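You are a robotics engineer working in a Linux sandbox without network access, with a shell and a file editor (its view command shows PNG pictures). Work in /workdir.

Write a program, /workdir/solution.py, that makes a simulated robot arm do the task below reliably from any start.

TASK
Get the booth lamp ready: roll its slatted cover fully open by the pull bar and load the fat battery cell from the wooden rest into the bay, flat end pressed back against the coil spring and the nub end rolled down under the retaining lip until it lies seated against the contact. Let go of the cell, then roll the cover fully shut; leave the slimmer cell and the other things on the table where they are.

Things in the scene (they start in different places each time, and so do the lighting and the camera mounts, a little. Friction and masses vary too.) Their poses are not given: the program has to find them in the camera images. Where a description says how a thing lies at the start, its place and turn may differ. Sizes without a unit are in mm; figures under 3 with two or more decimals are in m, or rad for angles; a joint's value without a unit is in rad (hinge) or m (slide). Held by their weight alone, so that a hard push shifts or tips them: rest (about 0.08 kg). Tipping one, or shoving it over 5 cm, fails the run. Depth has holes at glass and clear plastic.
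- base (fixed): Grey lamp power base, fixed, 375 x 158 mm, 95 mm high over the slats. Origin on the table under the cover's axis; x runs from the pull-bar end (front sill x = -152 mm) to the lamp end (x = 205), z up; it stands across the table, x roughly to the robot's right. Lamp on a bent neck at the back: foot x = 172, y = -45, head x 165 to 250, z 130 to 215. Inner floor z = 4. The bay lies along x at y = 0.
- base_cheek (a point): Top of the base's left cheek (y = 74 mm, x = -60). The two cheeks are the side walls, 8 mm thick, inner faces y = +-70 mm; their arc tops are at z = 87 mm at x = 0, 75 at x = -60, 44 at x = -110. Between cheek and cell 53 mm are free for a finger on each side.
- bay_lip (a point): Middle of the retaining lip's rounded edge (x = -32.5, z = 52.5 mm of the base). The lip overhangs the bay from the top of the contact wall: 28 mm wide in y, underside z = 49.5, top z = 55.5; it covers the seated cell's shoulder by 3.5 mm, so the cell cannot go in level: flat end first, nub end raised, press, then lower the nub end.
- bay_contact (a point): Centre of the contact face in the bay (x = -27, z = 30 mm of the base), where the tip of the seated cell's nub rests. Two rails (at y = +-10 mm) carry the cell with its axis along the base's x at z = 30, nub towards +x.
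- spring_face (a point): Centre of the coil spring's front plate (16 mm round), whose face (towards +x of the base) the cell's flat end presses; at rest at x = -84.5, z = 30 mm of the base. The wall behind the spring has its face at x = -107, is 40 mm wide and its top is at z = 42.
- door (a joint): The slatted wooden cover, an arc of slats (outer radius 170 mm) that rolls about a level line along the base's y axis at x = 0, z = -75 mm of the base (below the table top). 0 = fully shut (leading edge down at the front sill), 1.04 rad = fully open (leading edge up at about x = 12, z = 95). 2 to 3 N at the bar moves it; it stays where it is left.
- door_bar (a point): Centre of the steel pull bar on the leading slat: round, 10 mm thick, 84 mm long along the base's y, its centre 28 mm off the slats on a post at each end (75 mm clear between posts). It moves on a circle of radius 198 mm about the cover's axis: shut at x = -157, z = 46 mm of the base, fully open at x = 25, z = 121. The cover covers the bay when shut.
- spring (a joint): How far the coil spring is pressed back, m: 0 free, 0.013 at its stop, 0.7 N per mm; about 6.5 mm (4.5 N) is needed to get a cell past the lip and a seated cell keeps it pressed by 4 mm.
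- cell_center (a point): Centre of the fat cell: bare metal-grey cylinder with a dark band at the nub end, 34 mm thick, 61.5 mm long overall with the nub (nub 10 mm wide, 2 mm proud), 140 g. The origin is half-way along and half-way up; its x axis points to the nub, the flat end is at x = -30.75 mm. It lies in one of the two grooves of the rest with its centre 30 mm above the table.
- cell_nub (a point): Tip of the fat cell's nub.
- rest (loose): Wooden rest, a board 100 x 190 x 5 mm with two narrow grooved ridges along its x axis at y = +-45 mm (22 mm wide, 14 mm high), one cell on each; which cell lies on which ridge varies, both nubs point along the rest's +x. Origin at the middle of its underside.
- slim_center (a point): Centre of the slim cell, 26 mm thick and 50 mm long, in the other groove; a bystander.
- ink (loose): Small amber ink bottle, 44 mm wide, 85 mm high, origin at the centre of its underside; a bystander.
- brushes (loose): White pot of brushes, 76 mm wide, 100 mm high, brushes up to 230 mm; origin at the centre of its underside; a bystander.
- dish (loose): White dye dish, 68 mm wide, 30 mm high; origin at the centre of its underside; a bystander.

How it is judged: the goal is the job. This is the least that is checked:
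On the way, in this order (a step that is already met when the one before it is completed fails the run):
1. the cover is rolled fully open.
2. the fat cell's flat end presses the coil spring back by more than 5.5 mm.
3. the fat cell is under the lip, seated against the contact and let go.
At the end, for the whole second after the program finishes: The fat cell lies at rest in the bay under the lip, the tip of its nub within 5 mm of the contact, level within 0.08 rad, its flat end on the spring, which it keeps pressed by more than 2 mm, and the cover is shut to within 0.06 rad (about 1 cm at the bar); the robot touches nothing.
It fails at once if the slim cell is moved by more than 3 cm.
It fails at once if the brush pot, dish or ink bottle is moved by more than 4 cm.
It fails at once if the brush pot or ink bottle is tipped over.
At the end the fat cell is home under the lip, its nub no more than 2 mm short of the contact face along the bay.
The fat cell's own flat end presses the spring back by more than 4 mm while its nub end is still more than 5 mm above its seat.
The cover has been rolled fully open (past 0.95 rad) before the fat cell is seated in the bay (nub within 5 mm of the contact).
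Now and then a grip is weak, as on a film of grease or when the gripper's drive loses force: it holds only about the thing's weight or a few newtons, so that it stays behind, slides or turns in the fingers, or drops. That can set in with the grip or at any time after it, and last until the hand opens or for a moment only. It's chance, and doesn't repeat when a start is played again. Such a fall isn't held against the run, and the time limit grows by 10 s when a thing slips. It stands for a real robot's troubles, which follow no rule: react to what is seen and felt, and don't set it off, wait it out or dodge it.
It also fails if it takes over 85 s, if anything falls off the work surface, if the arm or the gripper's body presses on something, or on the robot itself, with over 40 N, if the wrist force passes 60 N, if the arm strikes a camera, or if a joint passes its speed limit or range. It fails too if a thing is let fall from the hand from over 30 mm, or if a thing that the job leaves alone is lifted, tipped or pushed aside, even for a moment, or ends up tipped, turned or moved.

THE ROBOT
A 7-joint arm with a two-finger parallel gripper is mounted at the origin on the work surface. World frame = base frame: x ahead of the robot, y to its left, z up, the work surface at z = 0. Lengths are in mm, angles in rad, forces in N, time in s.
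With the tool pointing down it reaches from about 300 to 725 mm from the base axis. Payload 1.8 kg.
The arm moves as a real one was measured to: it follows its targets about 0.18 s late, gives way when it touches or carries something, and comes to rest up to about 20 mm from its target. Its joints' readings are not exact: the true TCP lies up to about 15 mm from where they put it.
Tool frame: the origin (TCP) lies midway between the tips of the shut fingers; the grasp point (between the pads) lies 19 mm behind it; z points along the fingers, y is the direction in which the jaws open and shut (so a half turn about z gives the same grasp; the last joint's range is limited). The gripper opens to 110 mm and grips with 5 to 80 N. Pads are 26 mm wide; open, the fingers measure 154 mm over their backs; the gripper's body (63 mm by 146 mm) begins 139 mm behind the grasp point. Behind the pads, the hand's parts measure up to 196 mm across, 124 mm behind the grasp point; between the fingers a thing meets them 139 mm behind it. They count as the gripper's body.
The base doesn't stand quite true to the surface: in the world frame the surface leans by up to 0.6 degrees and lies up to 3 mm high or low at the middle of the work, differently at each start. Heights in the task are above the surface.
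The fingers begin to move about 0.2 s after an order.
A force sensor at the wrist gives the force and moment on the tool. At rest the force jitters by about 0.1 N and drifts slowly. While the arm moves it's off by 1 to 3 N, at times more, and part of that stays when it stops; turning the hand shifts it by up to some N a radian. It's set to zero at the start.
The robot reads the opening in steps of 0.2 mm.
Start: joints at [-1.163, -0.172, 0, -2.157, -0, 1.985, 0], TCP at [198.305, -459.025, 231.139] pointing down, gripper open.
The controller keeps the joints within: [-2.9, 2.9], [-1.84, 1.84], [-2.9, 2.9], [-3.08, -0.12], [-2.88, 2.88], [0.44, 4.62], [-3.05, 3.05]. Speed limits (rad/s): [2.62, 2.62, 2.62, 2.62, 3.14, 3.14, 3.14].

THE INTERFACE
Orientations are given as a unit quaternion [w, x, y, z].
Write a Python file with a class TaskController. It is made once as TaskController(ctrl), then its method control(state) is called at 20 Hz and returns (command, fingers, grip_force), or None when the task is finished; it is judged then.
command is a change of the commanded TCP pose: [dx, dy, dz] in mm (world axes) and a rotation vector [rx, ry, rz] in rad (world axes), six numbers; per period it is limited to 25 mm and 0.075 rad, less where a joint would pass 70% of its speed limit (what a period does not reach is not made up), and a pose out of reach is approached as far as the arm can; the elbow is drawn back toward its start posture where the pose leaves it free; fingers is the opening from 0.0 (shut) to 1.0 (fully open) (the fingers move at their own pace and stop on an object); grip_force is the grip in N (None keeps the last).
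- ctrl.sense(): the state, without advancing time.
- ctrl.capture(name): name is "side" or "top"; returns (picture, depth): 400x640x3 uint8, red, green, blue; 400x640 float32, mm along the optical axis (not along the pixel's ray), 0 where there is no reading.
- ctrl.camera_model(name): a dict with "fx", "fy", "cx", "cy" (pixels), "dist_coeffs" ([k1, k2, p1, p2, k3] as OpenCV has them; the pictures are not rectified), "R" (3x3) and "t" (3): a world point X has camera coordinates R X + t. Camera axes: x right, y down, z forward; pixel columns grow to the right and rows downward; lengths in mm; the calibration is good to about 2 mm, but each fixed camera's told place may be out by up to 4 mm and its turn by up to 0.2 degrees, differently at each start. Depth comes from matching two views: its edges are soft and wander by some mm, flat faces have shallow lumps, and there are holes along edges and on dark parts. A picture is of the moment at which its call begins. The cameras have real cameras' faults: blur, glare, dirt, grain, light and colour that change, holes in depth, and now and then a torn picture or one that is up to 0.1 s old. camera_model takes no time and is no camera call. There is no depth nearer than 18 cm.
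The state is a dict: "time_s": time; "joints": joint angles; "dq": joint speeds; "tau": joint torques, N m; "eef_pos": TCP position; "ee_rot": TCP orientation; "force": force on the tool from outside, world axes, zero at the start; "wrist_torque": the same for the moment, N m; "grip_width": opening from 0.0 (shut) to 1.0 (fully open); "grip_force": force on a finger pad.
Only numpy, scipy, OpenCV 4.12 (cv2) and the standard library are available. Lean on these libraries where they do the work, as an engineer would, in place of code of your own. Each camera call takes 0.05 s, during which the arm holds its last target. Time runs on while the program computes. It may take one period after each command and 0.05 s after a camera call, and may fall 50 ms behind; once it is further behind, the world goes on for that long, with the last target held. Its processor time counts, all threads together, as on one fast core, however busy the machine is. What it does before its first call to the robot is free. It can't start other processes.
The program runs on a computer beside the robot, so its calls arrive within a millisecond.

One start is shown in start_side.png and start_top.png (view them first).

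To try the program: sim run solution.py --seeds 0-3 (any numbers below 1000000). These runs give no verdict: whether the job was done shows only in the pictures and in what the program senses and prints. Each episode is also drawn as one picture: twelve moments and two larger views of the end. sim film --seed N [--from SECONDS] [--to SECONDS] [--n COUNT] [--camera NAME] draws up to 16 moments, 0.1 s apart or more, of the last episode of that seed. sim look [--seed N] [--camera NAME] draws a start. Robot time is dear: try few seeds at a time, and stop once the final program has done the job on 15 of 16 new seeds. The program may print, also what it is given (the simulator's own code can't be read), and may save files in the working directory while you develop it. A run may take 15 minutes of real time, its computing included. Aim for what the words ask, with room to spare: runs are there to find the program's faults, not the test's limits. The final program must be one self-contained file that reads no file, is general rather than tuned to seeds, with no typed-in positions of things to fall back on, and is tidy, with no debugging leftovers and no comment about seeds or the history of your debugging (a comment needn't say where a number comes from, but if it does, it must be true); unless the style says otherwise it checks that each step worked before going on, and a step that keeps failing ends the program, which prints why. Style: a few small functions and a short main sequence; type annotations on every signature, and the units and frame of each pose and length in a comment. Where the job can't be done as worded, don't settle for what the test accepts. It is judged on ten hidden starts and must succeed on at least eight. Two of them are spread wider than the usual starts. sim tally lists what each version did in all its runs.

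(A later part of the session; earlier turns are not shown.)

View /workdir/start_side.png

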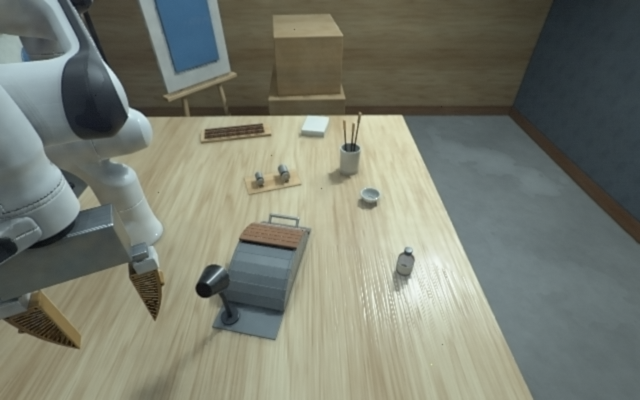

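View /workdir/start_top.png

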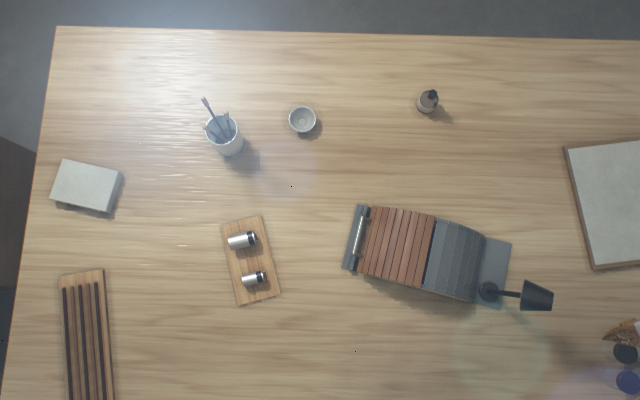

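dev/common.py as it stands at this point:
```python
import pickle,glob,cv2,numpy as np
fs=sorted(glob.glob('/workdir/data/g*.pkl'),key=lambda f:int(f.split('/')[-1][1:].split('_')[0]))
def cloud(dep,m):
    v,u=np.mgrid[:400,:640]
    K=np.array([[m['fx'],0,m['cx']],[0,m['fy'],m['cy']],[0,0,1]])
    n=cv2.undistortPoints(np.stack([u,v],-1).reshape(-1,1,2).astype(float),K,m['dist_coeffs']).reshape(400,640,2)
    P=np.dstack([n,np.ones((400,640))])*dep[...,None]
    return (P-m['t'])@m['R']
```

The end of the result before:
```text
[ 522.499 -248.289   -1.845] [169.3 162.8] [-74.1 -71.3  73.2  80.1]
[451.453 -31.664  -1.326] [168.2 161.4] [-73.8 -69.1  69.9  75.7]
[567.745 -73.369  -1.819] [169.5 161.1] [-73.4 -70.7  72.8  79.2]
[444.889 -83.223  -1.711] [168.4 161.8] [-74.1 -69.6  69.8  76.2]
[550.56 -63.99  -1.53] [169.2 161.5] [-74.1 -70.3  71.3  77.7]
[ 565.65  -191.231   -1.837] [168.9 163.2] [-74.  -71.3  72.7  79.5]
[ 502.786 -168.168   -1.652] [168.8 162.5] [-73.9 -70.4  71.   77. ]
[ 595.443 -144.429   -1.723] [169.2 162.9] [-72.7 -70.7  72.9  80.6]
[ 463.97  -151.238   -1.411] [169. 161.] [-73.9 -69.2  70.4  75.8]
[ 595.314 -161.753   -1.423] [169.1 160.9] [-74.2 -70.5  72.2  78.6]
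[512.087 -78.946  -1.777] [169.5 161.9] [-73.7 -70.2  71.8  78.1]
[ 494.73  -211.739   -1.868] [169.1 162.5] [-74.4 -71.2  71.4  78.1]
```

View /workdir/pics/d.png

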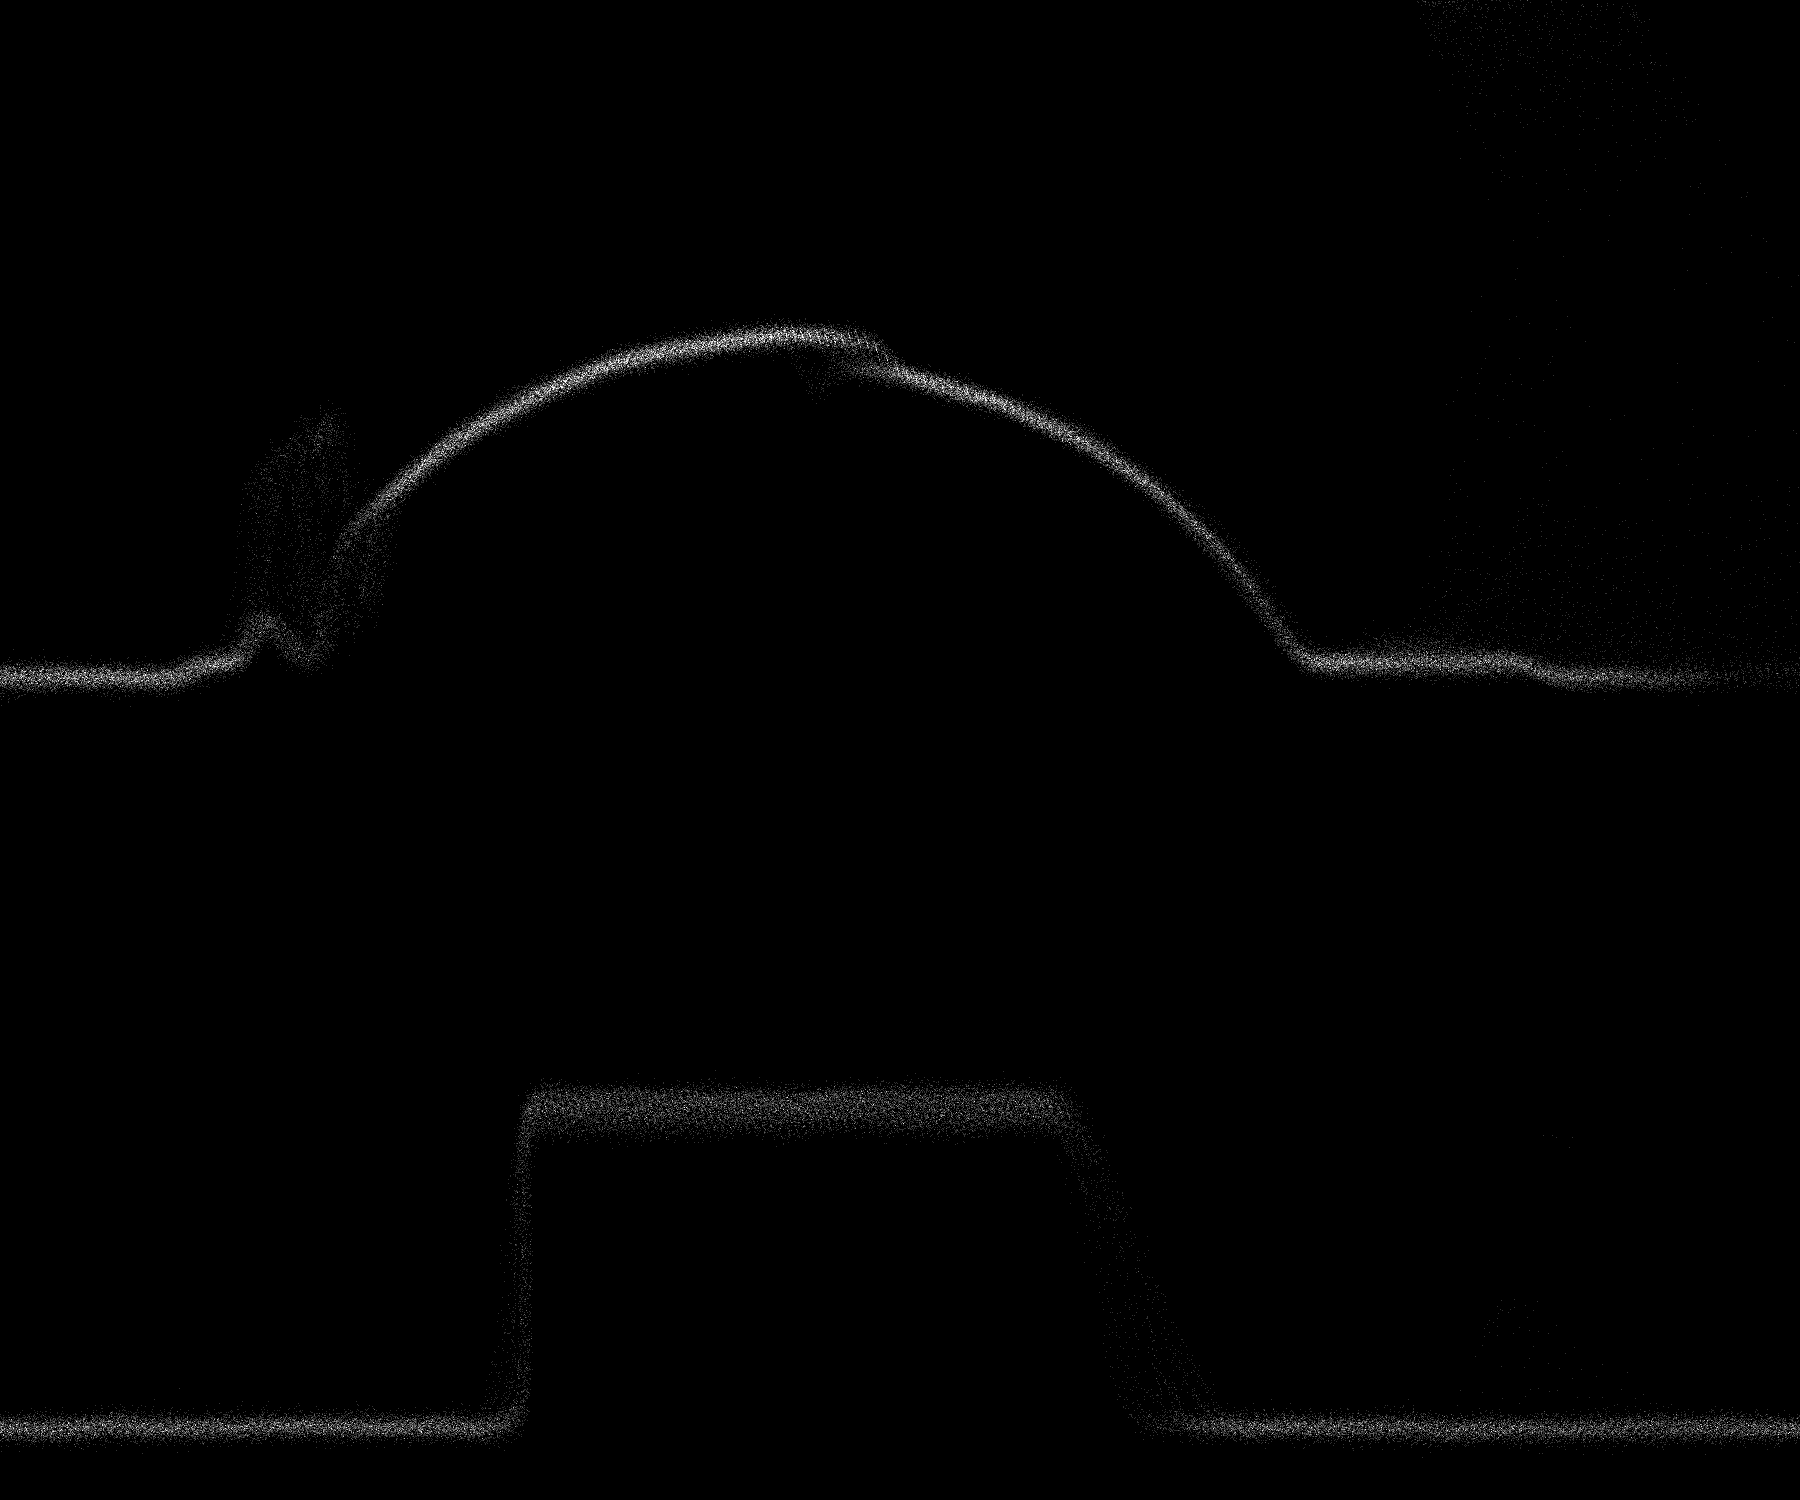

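```bash
cd /workdir; cat > dev/exp1.py <<'E'
import numpy as np, pickle
from scipy.spatial.transform import Rotation as Rot
def rq(q): return Rot.from_quat(q,scalar_first=True)
class TaskController:
    def __init__(s, ctrl):
        s.c=ctrl; s.st=ctrl.sense(); s.p=s.st['eef_pos'].copy(); s.r=rq(s.st['ee_rot']); s.g=s.main(); s.log=[]; s.f=1.0; s.pics=[]
    def control(s, st):
        s.st=st
        s.log.append((st,s.p.copy(),s.r.as_quat(),s.f))
        o=next(s.g,None)
        if o is None: pickle.dump((s.log,s.pics),open('/workdir/data/exp1.pkl','wb'))
        return o
    def go(s,p,r):
        d=np.r_[p-s.p,(r*s.r.inv()).as_rotvec()]; s.p=np.array(p,float); s.r=r
        return d,s.f,30
    def mv(s,p,r,T,hold=0,sm=True):
        p0,r0=s.p,s.r; n=int(T*20); w=(r*r0.inv()).as_rotvec()
        for i in range(1,n+1):
            u=i/n
            if sm: u=u*u*(3-2*u)
            yield s.go(p0+(np.array(p)-p0)*u,Rot.from_rotvec(w*u)*r0)
        for i in range(int(hold*20)): yield s.go(s.p,s.r)
    def pic(s):
        s.pics.append((s.st,{n:(s.c.capture(n),s.c.camera_model(n)) for n in('top','side')}))
    def main(s):
        D=Rot.from_euler('x',np.pi); Z=lambda a:Rot.from_euler('z',a)*D
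        yield from s.mv([400,-60,230],Z(0),2,0)
        yield from s.mv([450,0,170],Z(0),1,1.5); s.pic()
        s.f=0
        yield from s.mv([450,0,170],Z(-1.4),1.5,1); s.pic()
        for d in np.eye(3):
            p=s.p.copy()
            yield from s.mv(p+20*d,s.r,1.5,.3,False)
            yield from s.mv(p,s.r,1.5,.3,False)
        yield from s.mv([451,-31,115],s.r,1,.7)
        f0=s.st['force']
        for i in range(120):
            if np.linalg.norm(s.st['force']-f0)>15: break
            yield s.go(s.p-[0,0,.6],s.r)
        yield from s.mv(s.p,s.r,.5); s.pic()
        yield from s.mv(s.p+[0,0,30],s.r,2,.3,False)
        yield from s.mv([451,-31,150],Rot.from_euler('x',-.6)*s.r,1.5,1); s.pic()
E
sim run dev/exp1.py --seeds 1
cat > dev/m.py <<'E'
from common import *
from scipy.spatial.transform import Rotation as Rot
np.set_printoptions(precision=1,suppress=True,linewidth=200)
log,pics=pickle.load(open('data/exp1.pkl','rb'))
for i,(st,p,q,f) in enumerate(log):
    if i%3==0: print('%.2f'%st['time_s'],p,st['eef_pos']-p,np.degrees((Rot.from_quat(st['ee_rot'],scalar_first=True)*Rot.from_quat(q).inv()).as_rotvec()),st['force'],'%.2f'%st['grip_width'],'%.1f'%st['grip_force'])
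cv2.imwrite('pics/d.png',np.vstack([np.hstack([p[1][n][0][0][...,::-1] for n in('top','side')]) for p in pics]))
E
python3 dev/m.py
```

View /workdir/pics/d.png

```text
seed 1: ran (29.7 s)
  peaks (forces smoothed over 0.04 s; joint_speed as a share of its limit): {'wrist_N': 16.4, 'joint_speed': 0.44}
seed 1 drawn, picture: /workdir/pics/film_13_1.png
1 run
0.00 [ 197.8 -457.9  230.1] [0. 0. 0.] [0. 0. 0.] [0. 0. 0.] 1.00 0.0
0.15 [ 201.  -451.5  230.1] [-3.2 -6.4  0. ] [ 0.   0.  -1.1] [0.1 0.  0.1] 1.00 0.0
0.30 [ 210.1 -433.7  230.1] [-10.7 -22.3  -1.1] [ 0.1  0.1 -3.8] [-0.7 -0.6  0.4] 1.00 0.0
0.45 [ 223.9 -406.5  230.1] [-16.2 -38.7  -4.1] [ 0.4  0.3 -6.2] [-1. -1. -0.] 1.00 0.0
0.60 [ 241.5 -371.9  230.1] [-19.  -50.8  -5.3] [ 0.5  0.7 -7.8] [-0.2 -0.4 -0.1] 1.00 0.0
0.75 [ 261.8 -332.   230.1] [-19.5 -58.4  -4.1] [ 0.2  0.8 -8.9] [ 0.5  0.1 -2. ] 1.00 0.0
0.90 [ 283.8 -288.7  230.1] [-18.6 -62.2  -2.6] [-0.   0.6 -9.7] [0.1 0.1 0. ] 1.00 0.0
1.05 [ 306.5 -244.   230.1] [-18.2 -62.   -1.9] [ -0.1   0.4 -10. ] [-1.  -0.2  1.3] 1.00 0.0
1.20 [ 328.8 -200.   230. ] [-17.7 -59.3  -1.6] [ -0.2   0.3 -10. ] [ 0.3  0.3 -0.6] 1.00 0.0
1.35 [ 349.8 -158.8  230. ] [-16.8 -54.6  -1.6] [-0.4  0.2 -9.6] [0.3 0.5 0.7] 1.00 0.0
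1.50 [ 368.4 -122.2  230. ] [-15.1 -48.3  -1.8] [-0.5  0.1 -8.7] [ 0.3  0.6 -0.3] 1.00 0.0
1.65 [383.6 -92.3 230. ] [-14.  -39.5  -2.8] [-0.6  0.1 -7.5] [ 0.2  2.4 -0.3] 1.00 0.0
1.80 [394.3 -71.1 230. ] [-15.  -28.7  -4. ] [-0.8  0.2 -5.9] [-0.3  2.   1.1] 1.00 0.0
1.95 [399.6 -60.7 230. ] [-14.2 -16.4  -3.7] [-1.   0.2 -3.8] [ 1.3  1.9 -0.6] 1.00 0.0
2.10 [401.4 -58.3 228.3] [-11.6  -6.   -0.8] [-1.   0.1 -1.8] [0.4 1.4 0.2] 1.00 0.0
2.25 [407.8 -50.6 220.6] [-15.4  -8.8   6.1] [-0.9  0.1 -1.1] [0.6 0.6 0.2] 1.00 0.0
2.40 [417.6 -38.9 208.9] [-19.7 -15.6  12.9] [-0.7 -0.1 -0.3] [ 0.  -0.4  1.2] 1.00 0.0
2.55 [428.7 -25.5 195.5] [-21.5 -19.3  16.6] [-0.3 -0.3  0.6] [-0.   0.4 -0.1] 1.00 0.0
2.70 [439.2 -13.  183. ] [-21.1 -18.2  15.5] [ 0.1 -0.4  0.7] [ 0.3 -0.4  0.9] 1.00 0.0
2.85 [447.   -3.6 173.6] [-19.  -12.7  10.3] [ 0.5 -0.3  0.7] [ 0.8  0.6 -0.2] 1.00 0.0
3.00 [450.   0. 170.] [-14.1  -5.    2.7] [ 0.7 -0.1  0.7] [-0.2  0.6 -0.4] 1.00 0.0
3.15 [450.   0. 170.] [-9.6  0.7 -3.3] [0.7 0.2 0.8] [ 0.7  0.9 -0.1] 1.00 0.0
3.30 [450.   0. 170.] [-8.2  2.  -4.1] [0.7 0.2 0.8] [ 0.2  0.5 -0.2] 1.00 0.0
3.45 [450.   0. 170.] [-7.5  1.4 -3. ] [0.7 0.1 0.8] [0.2 0.7 0.3] 1.00 0.0
3.60 [450.   0. 170.] [-7.3  1.  -2.4] [0.7 0.1 0.8] [ 0.4  0.6 -0.3] 1.00 0.0
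3.75 [450.   0. 170.] [-7.3  1.  -1.9] [0.7 0.  0.8] [ 0.6  0.6 -0.2] 1.00 0.0
3.90 [450.   0. 170.] [-7.2  1.2 -1.5] [ 0.7 -0.   0.8] [ 0.1  0.7 -0.1] 1.00 0.0
4.05 [450.   0. 170.] [-7.2  1.2 -1.4] [ 0.7 -0.   0.8] [ 0.1  0.7 -0.2] 1.00 0.0
4.20 [450.   0. 170.] [-7.3  1.2 -1.5] [0.7 0.  0.8] [ 0.2  0.5 -0.1] 1.00 0.0
4.35 [450.   0. 170.] [-7.4  1.3 -1.6] [0.7 0.  0.8] [0.  0.7 0.1] 1.00 0.0
4.50 [450.   0. 170.] [-7.5  1.3 -1.6] [0.7 0.  0.8] [0.3 0.7 0.1] 1.00 0.0
4.75 [450.   0. 170.] [-7.6  1.4 -1.6] [0.7 0.  2.9] [ 0.3  0.7 -0. ] 1.00 0.0
4.90 [450.   0. 170.] [-7.6  1.3 -1.7] [0.7 0.  7. ] [0.1 0.5 0.1] 0.76 0.0
5.05 [450.   0. 170.] [-7.6  1.3 -1.7] [ 0.7  0.  10.7] [-0.4  0.3 -0.1] 0.21 0.0
5.20 [450.   0. 170.] [-7.6  1.3 -1.7] [ 0.7 -0.  13.4] [0.  0.5 0.1] 0.01 0.0
5.35 [450.   0. 170.] [-7.6  1.4 -1.7] [ 0.7 -0.  15.1] [-0.  -0.7  0.1] 0.00 0.0
5.50 [450.   0. 170.] [-7.6  2.2 -1.8] [ 0.7  0.  15.6] [ 0.1 -0.3  0.1] 0.00 0.0
5.65 [450.   0. 170.] [-7.8  2.3 -2.1] [ 0.5  0.1 14.8] [ 0.8  0.3 -0.7] 0.00 0.0
5.80 [450.   0. 170.] [-7.9  1.5 -2.4] [ 0.3  0.1 12.9] [ 0.3  0.2 -0.2] 0.00 0.0
5.95 [450.   0. 170.] [-7.9  0.9 -2.6] [0.2 0.2 9.7] [-0.6  0.1 -0.5] 0.00 0.0
6.10 [450.   0. 170.] [-7.9  0.7 -2.6] [0.2 0.2 5.3] [-0.1  0.3  0.2] 0.00 0.0
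6.25 [450.   0. 170.] [-7.9  0.7 -2.6] [0.2 0.2 2.2] [-0.   0.4  0.3] 0.00 0.0
6.40 [450.   0. 170.] [-8.   0.7 -2.6] [0.2 0.2 1.3] [-0.1  0.2  0.1] 0.00 0.0
6.55 [450.   0. 170.] [-7.9  0.3 -2.5] [0.2 0.2 1. ] [0.1 0.2 0.1] 0.00 0.0
6.70 [450.   0. 170.] [-7.8  0.1 -2.3] [0.3 0.2 0.9] [-0.2 -0.3  0.1] 0.00 0.0
6.85 [450.   0. 170.] [-7.8  0.5 -2.1] [0.4 0.1 0.8] [0.1 0.1 0. ] 0.00 0.0
7.00 [450.   0. 170.] [-7.8  0.7 -2. ] [0.5 0.1 0.8] [0.1 0.1 0. ] 0.00 0.0
7.25 [450.7   0.  170. ] [-8.5  0.9 -2.1] [0.5 0.2 0.8] [-0. -0.  0.] 0.00 0.0
7.40 [452.7   0.  170. ] [-10.5   0.8  -2.2] [0.5 0.2 0.8] [ 0.1 -0.1  0. ] 0.00 0.0
7.55 [454.7   0.  170. ] [-11.4   0.8  -2. ] [0.5 0.2 0.8] [-0.2 -0.2  0. ] 0.00 0.0
7.70 [456.7   0.  170. ] [-11.5   0.9  -2. ] [0.5 0.2 0.8] [ 0.  -0.2  0.1] 0.00 0.0
7.85 [458.7   0.  170. ] [-11.5   0.9  -2.1] [0.5 0.2 0.8] [-0.3  0.3  0. ] 0.00 0.0
8.00 [460.7   0.  170. ] [-11.5   0.9  -2.2] [0.5 0.2 0.8] [-0.1  0.1  0.3] 0.00 0.0
8.15 [462.7   0.  170. ] [-11.5   1.   -2.2] [0.5 0.2 0.8] [ 0.1 -0.1  0.1] 0.00 0.0
8.30 [464.7   0.  170. ] [-11.5   1.   -2.2] [0.5 0.2 0.8] [-0.3  0.2  0.3] 0.00 0.0
8.45 [466.7   0.  170. ] [-11.5   1.1  -2.2] [0.5 0.2 0.8] [ 0.2  0.1 -0.2] 0.00 0.0
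8.60 [468.7   0.  170. ] [-11.5   1.1  -2.2] [0.6 0.2 0.8] [-0.3  0.4 -0.2] 0.00 0.0
8.75 [470.   0. 170.] [-10.8   1.1  -2.2] [0.6 0.2 0.8] [ 0.1 -0.   0.1] 0.00 0.0
8.90 [470.   0. 170.] [-9.1  1.2 -2.3] [0.6 0.2 0.8] [-0.1 -0.   0. ] 0.00 0.0
9.05 [469.3   0.  170. ] [-7.9  1.2 -2.5] [0.6 0.3 0.8] [ 0.  -0.  -0.1] 0.00 0.0
9.20 [467.3   0.  170. ] [-5.8  1.3 -2.5] [0.6 0.3 0.9] [-0.1  0.1 -0.1] 0.00 0.0
9.35 [465.3   0.  170. ] [-3.8  1.4 -2.5] [0.6 0.3 0.9] [-0.1 -0.1 -0.1] 0.00 0.0
9.50 [463.3   0.  170. ] [-1.8  1.4 -2.5] [0.6 0.3 0.9] [-0.   0.1 -0.1] 0.00 0.0
9.65 [461.3   0.  170. ] [ 0.2  1.5 -2.4] [0.7 0.3 0.9] [ 0. -0.  0.] 0.00 0.0
9.80 [459.3   0.  170. ] [ 2.2  1.6 -2.4] [0.7 0.3 0.9] [-0.2 -0.   0.2] 0.00 0.0
9.95 [457.3   0.  170. ] [ 4.2  1.6 -2.4] [0.7 0.3 0.9] [-0.2  0.   0. ] 0.00 0.0
10.10 [455.3   0.  170. ] [ 5.5  1.6 -3. ] [0.7 0.3 0.9] [ 0.2  0.1 -0.1] 0.00 0.0
10.25 [453.3   0.  170. ] [ 6.3  1.7 -4.1] [0.7 0.5 0.9] [ 0.2 -0.1  0.1] 0.00 0.0
10.40 [451.3   0.  170. ] [ 6.8  1.7 -5. ] [0.7 0.6 0.9] [ 0.3  0.1 -0.1] 0.00 0.0
10.55 [450.   0. 170.] [ 6.4  1.7 -5.2] [0.7 0.6 0.9] [ 0.2 -0.1 -0.1] 0.00 0.0
10.70 [450.   0. 170.] [ 4.8  1.7 -4.9] [0.7 0.6 0.9] [-0.  -0.1  0.2] 0.00 0.0
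10.85 [450.    0.7 170. ] [ 4.2  1.  -4.6] [0.7 0.6 0.9] [-0.   0.2  0.2] 0.00 0.0
11.00 [450.    2.7 170. ] [ 4.1 -0.6 -4.5] [0.7 0.6 0.9] [ 0.1 -0.4  0. ] 0.00 0.0
11.15 [450.    4.7 170. ] [ 4.  -0.9 -4.5] [0.7 0.6 0.9] [ 0.2 -0.1 -0.3] 0.00 0.0
11.30 [450.    6.7 170. ] [ 4.  -0.7 -4.6] [0.7 0.6 0.9] [-0.1  0.1  0. ] 0.00 0.0
11.45 [450.    8.7 170. ] [ 4.  -0.6 -4.6] [0.7 0.6 0.9] [ 0.2 -0.3 -0.1] 0.00 0.0
11.60 [450.   10.7 170. ] [ 3.9 -0.6 -4.6] [0.7 0.6 0.9] [-0.2  0.1  0. ] 0.00 0.0
11.75 [450.   12.7 170. ] [ 3.9 -0.7 -4.6] [0.7 0.6 0.9] [ 0.1 -0.1  0.1] 0.00 0.0
11.90 [450.   14.7 170. ] [ 3.8 -0.7 -4.6] [0.7 0.6 0.9] [-0.   0.1  0.3] 0.00 0.0
12.05 [450.   16.7 170. ] [ 3.8 -0.7 -4.6] [0.7 0.6 0.9] [ 0.2 -0.2  0. ] 0.00 0.0
12.20 [450.   18.7 170. ] [ 3.7 -0.7 -4.6] [0.7 0.6 0.9] [0.1 0.2 0. ] 0.00 0.0
12.35 [450.  20. 170.] [ 3.6 -0.1 -4.6] [0.7 0.6 0.9] [ 0.3 -0.3 -0. ] 0.00 0.0
12.50 [450.  20. 170.] [ 3.5  1.6 -4.6] [0.7 0.6 0.9] [-0.1  0.2  0.3] 0.00 0.0
12.65 [450.   19.3 170. ] [ 3.5  2.7 -4.6] [0.7 0.6 0.9] [0.  0.2 0.3] 0.00 0.0
12.80 [450.   17.3 170. ] [ 3.5  4.1 -4.5] [0.7 0.6 0.8] [0.1 0.1 0.2] 0.00 0.0
12.95 [450.   15.3 170. ] [ 3.6  4.2 -4.5] [0.6 0.6 0.7] [0.1 0.2 0.6] 0.00 0.0
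13.10 [450.   13.3 170. ] [ 3.7  3.9 -4.5] [0.6 0.6 0.5] [-0.1  0.2  0.2] 0.00 0.0
13.25 [450.   11.3 170. ] [ 3.8  3.9 -4.5] [0.6 0.6 0.4] [0.3 0.3 0.2] 0.00 0.0
13.40 [450.    9.3 170. ] [ 3.8  4.  -4.5] [0.5 0.6 0.2] [ 0.  -0.1  0.1] 0.00 0.0
13.55 [450.    7.3 170. ] [ 3.9  4.1 -4.5] [0.5 0.6 0. ] [0.1 0.2 0.2] 0.00 0.0
13.70 [450.    5.3 170. ] [ 3.9  4.2 -4.5] [ 0.5  0.6 -0.1] [-0.1 -0.  -0.3] 0.00 0.0
13.85 [450.    3.3 170. ] [ 3.9  4.3 -4.5] [ 0.5  0.6 -0.3] [ 0.2  0.2 -0.5] 0.00 0.0
14.00 [450.    1.3 170. ] [ 4.   4.6 -4.5] [ 0.4  0.6 -0.4] [ 0.1 -0.   0.1] 0.00 0.0
14.15 [450.   0. 170.] [ 4.   4.1 -4.5] [ 0.4  0.6 -0.5] [0.3 0.  0.1] 0.00 0.0
14.30 [450.   0. 170.] [ 4.   2.7 -4.5] [ 0.4  0.6 -0.7] [ 0.1 -0.1  0.1] 0.00 0.0
14.45 [450.    0.  170.7] [ 4.   2.5 -5.1] [ 0.4  0.6 -0.7] [-0.3  0.   0.1] 0.00 0.0
14.60 [450.    0.  172.7] [ 4.   2.5 -7. ] [ 0.4  0.6 -0.7] [ 0.   0.1 -0.2] 0.00 0.0
14.75 [450.    0.  174.7] [ 4.3  2.5 -8.2] [ 0.4  0.5 -0.7] [ 0.2 -0.1 -0.2] 0.00 0.0
14.90 [450.    0.  176.7] [ 4.9  2.5 -8.7] [ 0.4  0.3 -0.7] [ 0.  -0.  -0.1] 0.00 0.0
15.05 [450.    0.  178.7] [ 5.5  2.5 -8.9] [ 0.4  0.  -0.7] [-0.1  0.1  0. ] 0.00 0.0
15.20 [450.    0.  180.7] [ 5.6  2.5 -9.4] [ 0.4 -0.1 -0.7] [ 0.1 -0.3 -0.3] 0.00 0.0
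15.35 [450.    0.  182.7] [ 5.   2.5 -9.9] [ 0.4 -0.1 -0.7] [ 0.3 -0.1  0. ] 0.00 0.0
15.50 [450.    0.  184.7] [  4.4   2.5 -10.4] [ 0.4 -0.1 -0.7] [ 0.2 -0.1 -0.2] 0.00 0.0
15.65 [450.    0.  186.7] [  3.7   2.5 -10.8] [ 0.4 -0.2 -0.7] [-0.1 -0.1 -0.2] 0.00 0.0
15.80 [450.    0.  188.7] [  3.1   2.5 -11.3] [ 0.4 -0.2 -0.7] [ 0.1 -0.  -0.4] 0.00 0.0
15.95 [450.   0. 190.] [  2.5   2.5 -11.1] [ 0.4 -0.2 -0.7] [ 0.  -0.2 -0. ] 0.00 0.0
16.10 [450.   0. 190.] [ 2.3  2.5 -9.5] [ 0.4 -0.2 -0.7] [-0.1 -0.3  0.1] 0.00 0.0
16.25 [450.    0.  189.3] [ 2.4  2.5 -8.4] [ 0.4 -0.3 -0.7] [-0.  -0.2 -0. ] 0.00 0.0
16.40 [450.    0.  187.3] [ 2.3  2.5 -6.4] [ 0.4 -0.3 -0.7] [ 0.2 -0.2 -0.1] 0.00 0.0
16.55 [450.    0.  185.3] [ 2.3  2.5 -4.4] [ 0.4 -0.3 -0.7] [-0.2  0.1 -0.1] 0.00 0.0
16.70 [450.    0.  183.3] [ 2.3  2.5 -2.4] [ 0.4 -0.3 -0.7] [-0.2 -0.1  0. ] 0.00 0.0
16.85 [450.    0.  181.3] [ 2.3  2.5 -0.4] [ 0.4 -0.3 -0.7] [-0.1 -0.1  0. ] 0.00 0.0
17.00 [450.    0.  179.3] [2.2 2.5 1.5] [ 0.4 -0.2 -0.7] [ 0.  -0.   0.3] 0.00 0.0
17.15 [450.    0.  177.3] [1.2 2.4 2.5] [ 0.4 -0.1 -0.7] [ 0.4  0.2 -0.1] 0.00 0.0
17.30 [450.    0.  175.3] [-0.4  2.4  3. ] [ 0.4  0.1 -0.7] [-0.  -0.1 -0.1] 0.00 0.0
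17.45 [450.    0.  173.3] [-1.9  2.4  3.5] [ 0.4  0.3 -0.7] [0.  0.1 0.4] 0.00 0.0
17.60 [450.    0.  171.3] [-3.1  2.3  3.9] [ 0.4  0.5 -0.7] [-0.  -0.   0.2] 0.00 0.0
17.75 [450.   0. 170.] [-3.7  2.3  3.4] [ 0.4  0.6 -0.7] [0.1 0.  0.3] 0.00 0.0
17.90 [450.   0. 170.] [-3.8  2.3  1.7] [ 0.4  0.6 -0.7] [ 0.3  0.2 -0.2] 0.00 0.0
18.05 [450.   -0.2 169.6] [-3.8  2.5  1.5] [ 0.4  0.6 -0.7] [0.  0.  0.1] 0.00 0.0
18.20 [450.1  -3.2 164.3] [-3.8  5.3  6.7] [ 0.4  0.6 -0.7] [0.2 0.2 0.5] 0.00 0.0
18.35 [450.3  -8.7 154.5] [-3.4  9.  13.6] [ 0.3  0.5 -0.9] [0.3 0.3 0.7] 0.00 0.0
18.50 [450.5 -15.5 142.5] [-3.2 11.6 17.4] [ 0.3  0.4 -1.1] [-0.4  0.3  0.9] 0.00 0.0
18.65 [450.7 -22.3 130.5] [-3.1 12.8 17.2] [ 0.3  0.4 -1.1] [-0.   0.1 -0.2] 0.00 0.0
18.80 [450.9 -27.8 120.7] [-3.1 12.2 13.9] [ 0.4  0.4 -1.1] [0.1 0.1 0.2] 0.00 0.0
18.95 [451.  -30.8 115.4] [-3.1  9.3  8.1] [ 0.4  0.5 -1.1] [ 0.4 -0.1 -0.6] 0.00 0.0
19.10 [451. -31. 115.] [-3.1  5.7  1.5] [ 0.4  0.6 -1.1] [ 0.  -0.1 -0.6] 0.00 0.0
19.25 [451. -31. 115.] [-3.1  5.  -0.2] [ 0.4  0.7 -1.1] [ 0.1 -0.1  0.2] 0.00 0.0
19.40 [451. -31. 115.] [-3.   5.  -0.2] [ 0.4  0.7 -1.1] [0.2 0.  0.1] 0.00 0.0
19.55 [451. -31. 115.] [-3.   5.  -0.2] [ 0.4  0.7 -1.1] [ 0.1  0.1 -0. ] 0.00 0.0
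19.70 [451. -31. 115.] [-3.   5.  -0.2] [ 0.4  0.7 -1.1] [ 0.1 -0.1  0.1] 0.00 0.0
19.85 [451.  -31.  113.2] [-3.   4.9  1.6] [ 0.4  0.7 -1.1] [ 0.  -0.1  0.1] 0.00 0.0
20.00 [451.  -31.  111.4] [-2.7  4.6  3.3] [ 0.4  0.6 -1.1] [0.  0.1 0.1] 0.00 0.0
20.15 [451.  -31.  109.6] [-2.7  4.4  4.2] [ 0.4  0.6 -1.1] [-0.2 -0.   0.2] 0.00 0.0
20.30 [451.  -31.  107.8] [-2.9  4.2  4.3] [ 0.4  0.5 -1.1] [-0.1 -0.  -0.2] 0.00 0.0
20.45 [451. -31. 106.] [-2.9  4.   4.1] [ 0.4  0.6 -1.1] [ 0.4  0.2 -0.4] 0.00 0.0
20.60 [451.  -31.  104.2] [-2.9  3.9  4. ] [ 0.4  0.6 -1.2] [-0.2 -0.1 -0. ] 0.00 0.0
20.75 [451.  -31.  102.4] [-2.9  3.7  4. ] [ 0.4  0.6 -1.2] [-0.1 -0.1 -0. ] 0.00 0.0
20.90 [451.  -31.  100.6] [-2.9  3.5  4. ] [ 0.4  0.6 -1.2] [-0.1 -0.6 -0.1] 0.00 0.0
21.05 [451.  -31.   98.8] [-2.9  3.3  4. ] [ 0.4  0.6 -1.2] [ 0.1 -0.   0.1] 0.00 0.0
21.20 [451. -31.  97.] [-2.9  3.2  4. ] [ 0.3  0.6 -1.2] [ 0.1  0.2 -0.2] 0.00 0.0
21.35 [451.  -31.   95.2] [-2.8  3.1  4.1] [ 0.3  0.6 -1.2] [-0.4  0.2  1.2] 0.00 0.7
21.50 [451.  -31.   93.4] [-2.7  3.1  5.7] [ 0.3  0.5 -1.2] [-1.   0.1  2.8] 0.00 1.2
21.65 [451.  -31.   91.6] [-2.7  3.1  7.3] [ 0.3  0.5 -1.2] [-1.1  0.3  3.7] 0.00 1.7
21.80 [451.  -31.   89.8] [-2.6  3.1  8.9] [ 0.3  0.5 -1.1] [-1.5  0.3  5. ] 0.00 2.4
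21.95 [451. -31.  88.] [-2.6  3.1 10.6] [ 0.3  0.5 -1.1] [-1.8  0.3  6.2] 0.00 3.0
22.10 [451.  -31.   86.2] [-2.6  3.1 12.2] [ 0.3  0.4 -1.1] [-2.3  0.4  7.5] 0.00 3.7
22.25 [451.  -31.   84.4] [-2.5  3.1 13.9] [ 0.3  0.4 -1.1] [-2.7  0.4  8.9] 0.00 4.4
22.40 [451.  -31.   82.6] [-2.5  3.1 15.6] [ 0.3  0.4 -1.1] [-3.4  0.5 10.3] 0.00 5.0
22.55 [451.  -31.   80.8] [-2.5  3.2 17.2] [ 0.3  0.4 -1.1] [-3.7  0.4 11.7] 0.00 5.7
22.70 [451. -31.  79.] [-2.5  3.1 18.9] [ 0.3  0.4 -1.1] [-4.3  0.3 13. ] 0.00 6.4
22.85 [451.  -31.   77.2] [-2.5  3.2 20.6] [ 0.3  0.3 -1.1] [-4.6  0.5 14.3] 0.00 7.1
23.00 [451.  -31.   76.6] [-2.4  3.2 21.1] [ 0.3  0.3 -1.1] [-5.2  0.6 15.8] 0.00 7.8
23.15 [451.  -31.   76.6] [-2.4  3.2 21.1] [ 0.3  0.3 -1.1] [-5.4  0.6 15.9] 0.00 7.8
23.30 [451.  -31.   76.6] [-2.4  3.2 21.1] [ 0.2  0.3 -1.1] [-5.2  0.8 15.7] 0.00 7.8
23.55 [451.  -31.   77.4] [-2.4  3.2 20.4] [ 0.2  0.3 -1.1] [-5.1  0.7 16. ] 0.00 7.8
23.70 [451.  -31.   79.6] [-2.4  3.1 18.1] [ 0.2  0.3 -1.1] [-5.2  0.8 15.7] 0.00 7.8
23.85 [451.  -31.   81.9] [-2.4  3.2 15.9] [ 0.2  0.3 -1.1] [-5.1  0.6 15.9] 0.00 7.8
24.00 [451.  -31.   84.1] [-2.4  3.2 13.6] [ 0.2  0.3 -1.1] [-5.1  1.  15.6] 0.00 7.6
24.15 [451.  -31.   86.4] [-2.4  3.1 11.5] [ 0.2  0.3 -1.1] [-5.1  0.6 14.2] 0.00 7.0
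24.30 [451.  -31.   88.6] [-2.3  3.1  9.3] [ 0.2  0.3 -1.1] [-4.9  0.6 13.3] 0.00 6.4
24.45 [451.  -31.   90.9] [-2.2  3.1  7.2] [ 0.2  0.3 -1.1] [-4.9  0.6 11.9] 0.00 5.8
24.60 [451.  -31.   93.1] [-2.2  3.1  5.1] [ 0.2  0.3 -1.1] [-4.8  0.6 10.5] 0.00 5.2
24.75 [451.  -31.   95.4] [-2.1  3.1  2.9] [ 0.2  0.2 -1.1] [-4.3  0.7  9.2] 0.00 4.6
24.90 [451.  -31.   97.6] [-2.   3.1  0.8] [ 0.2  0.2 -1.1] [-4.3  0.7  7.9] 0.00 4.0
25.05 [451.  -31.   99.9] [-2.   3.1 -1.3] [ 0.2  0.2 -1.1] [-3.8  0.5  6.7] 0.00 3.3
25.20 [451.  -31.  102.1] [-2.   3.1 -3.4] [ 0.2  0.2 -1.1] [-2.9  0.4  5.3] 0.00 2.6
25.35 [451.  -31.  104.4] [-1.9  3.1 -5.4] [ 0.2  0.2 -1.1] [-2.4  0.2  3.9] 0.00 1.9
25.50 [451.  -31.  106.6] [-1.7  3.1 -7.4] [ 0.2  0.1 -1.1] [-1.5  0.2  2.3] 0.00 1.2
25.65 [451.  -31.  106.6] [-1.6  3.  -7.2] [ 0.2  0.1 -1.1] [-0.5  0.3  1.2] 0.00 0.6
25.80 [451.  -31.  106.6] [-1.6  3.  -7.2] [ 0.2  0.1 -1.1] [-0.5  0.3  1.3] 0.00 0.6
25.95 [451.  -31.  107.8] [-1.6  3.1 -8.4] [ 1.2  0.1 -1.1] [-0.5  0.2  1.5] 0.00 0.6
26.10 [451.  -31.  111.1] [ -1.3   2.8 -11.4] [ 3.3  0.1 -0.4] [ 0.4 -0.2  0.2] 0.00 0.1
26.25 [451. -31. 116.] [ -0.    1.3 -14.8] [5.  0.  0.6] [ 0.7 -0.9 -0.3] 0.00 0.0
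26.40 [451.  -31.  121.9] [  0.5   1.2 -17.2] [6.1 0.1 0.9] [-0.1 -0.5 -0.4] 0.00 0.0
26.55 [451.  -31.  128.3] [ -0.3   1.6 -17.8] [6.8 0.3 1. ] [-0.4 -0.4 -0.2] 0.00 0.0
26.70 [451.  -31.  134.7] [ -1.6   1.3 -17.1] [6.9 0.4 0.9] [-0.6 -0.   0. ] 0.00 0.0
26.85 [451.  -31.  140.6] [ -3.9   0.9 -14.2] [6.5 0.3 0.9] [-0.7  0.3  0.3] 0.00 0.0
27.00 [451.  -31.  145.5] [-6.2  0.6 -9.8] [5.6 0.2 1. ] [0.  0.5 1.1] 0.00 0.0
27.15 [451.  -31.  148.8] [-7.1  0.6 -6.8] [4.3 0.1 1. ] [0.  0.1 0.5] 0.00 0.0
27.30 [451. -31. 150.] [-6.9  0.9 -5.4] [2.6 0.2 1. ] [-0.1  0.6  0.3] 0.00 0.0
27.45 [451. -31. 150.] [-6.1  1.5 -5.4] [1.4 0.3 0.9] [ 0.2  0.7 -0.4] 0.00 0.0
27.60 [451. -31. 150.] [-5.3  1.7 -5.7] [1.2 0.4 0.9] [0.2 0.2 0.2] 0.00 0.0
27.75 [451. -31. 150.] [-5.1  1.5 -5.3] [1.1 0.4 0.9] [-0.   0.2  0.3] 0.00 0.0
27.90 [451. -31. 150.] [-5.   1.4 -5.1] [1.1 0.4 0.9] [0.1 0.1 0.2] 0.00 0.0
28.05 [451. -31. 150.] [-5.   1.4 -5. ] [1.1 0.4 0.9] [0.2 0.3 0.3] 0.00 0.0
28.20 [451. -31. 150.] [-5.1  1.5 -5. ] [1.1 0.4 0.9] [0.1 0.3 0.3] 0.00 0.0
```

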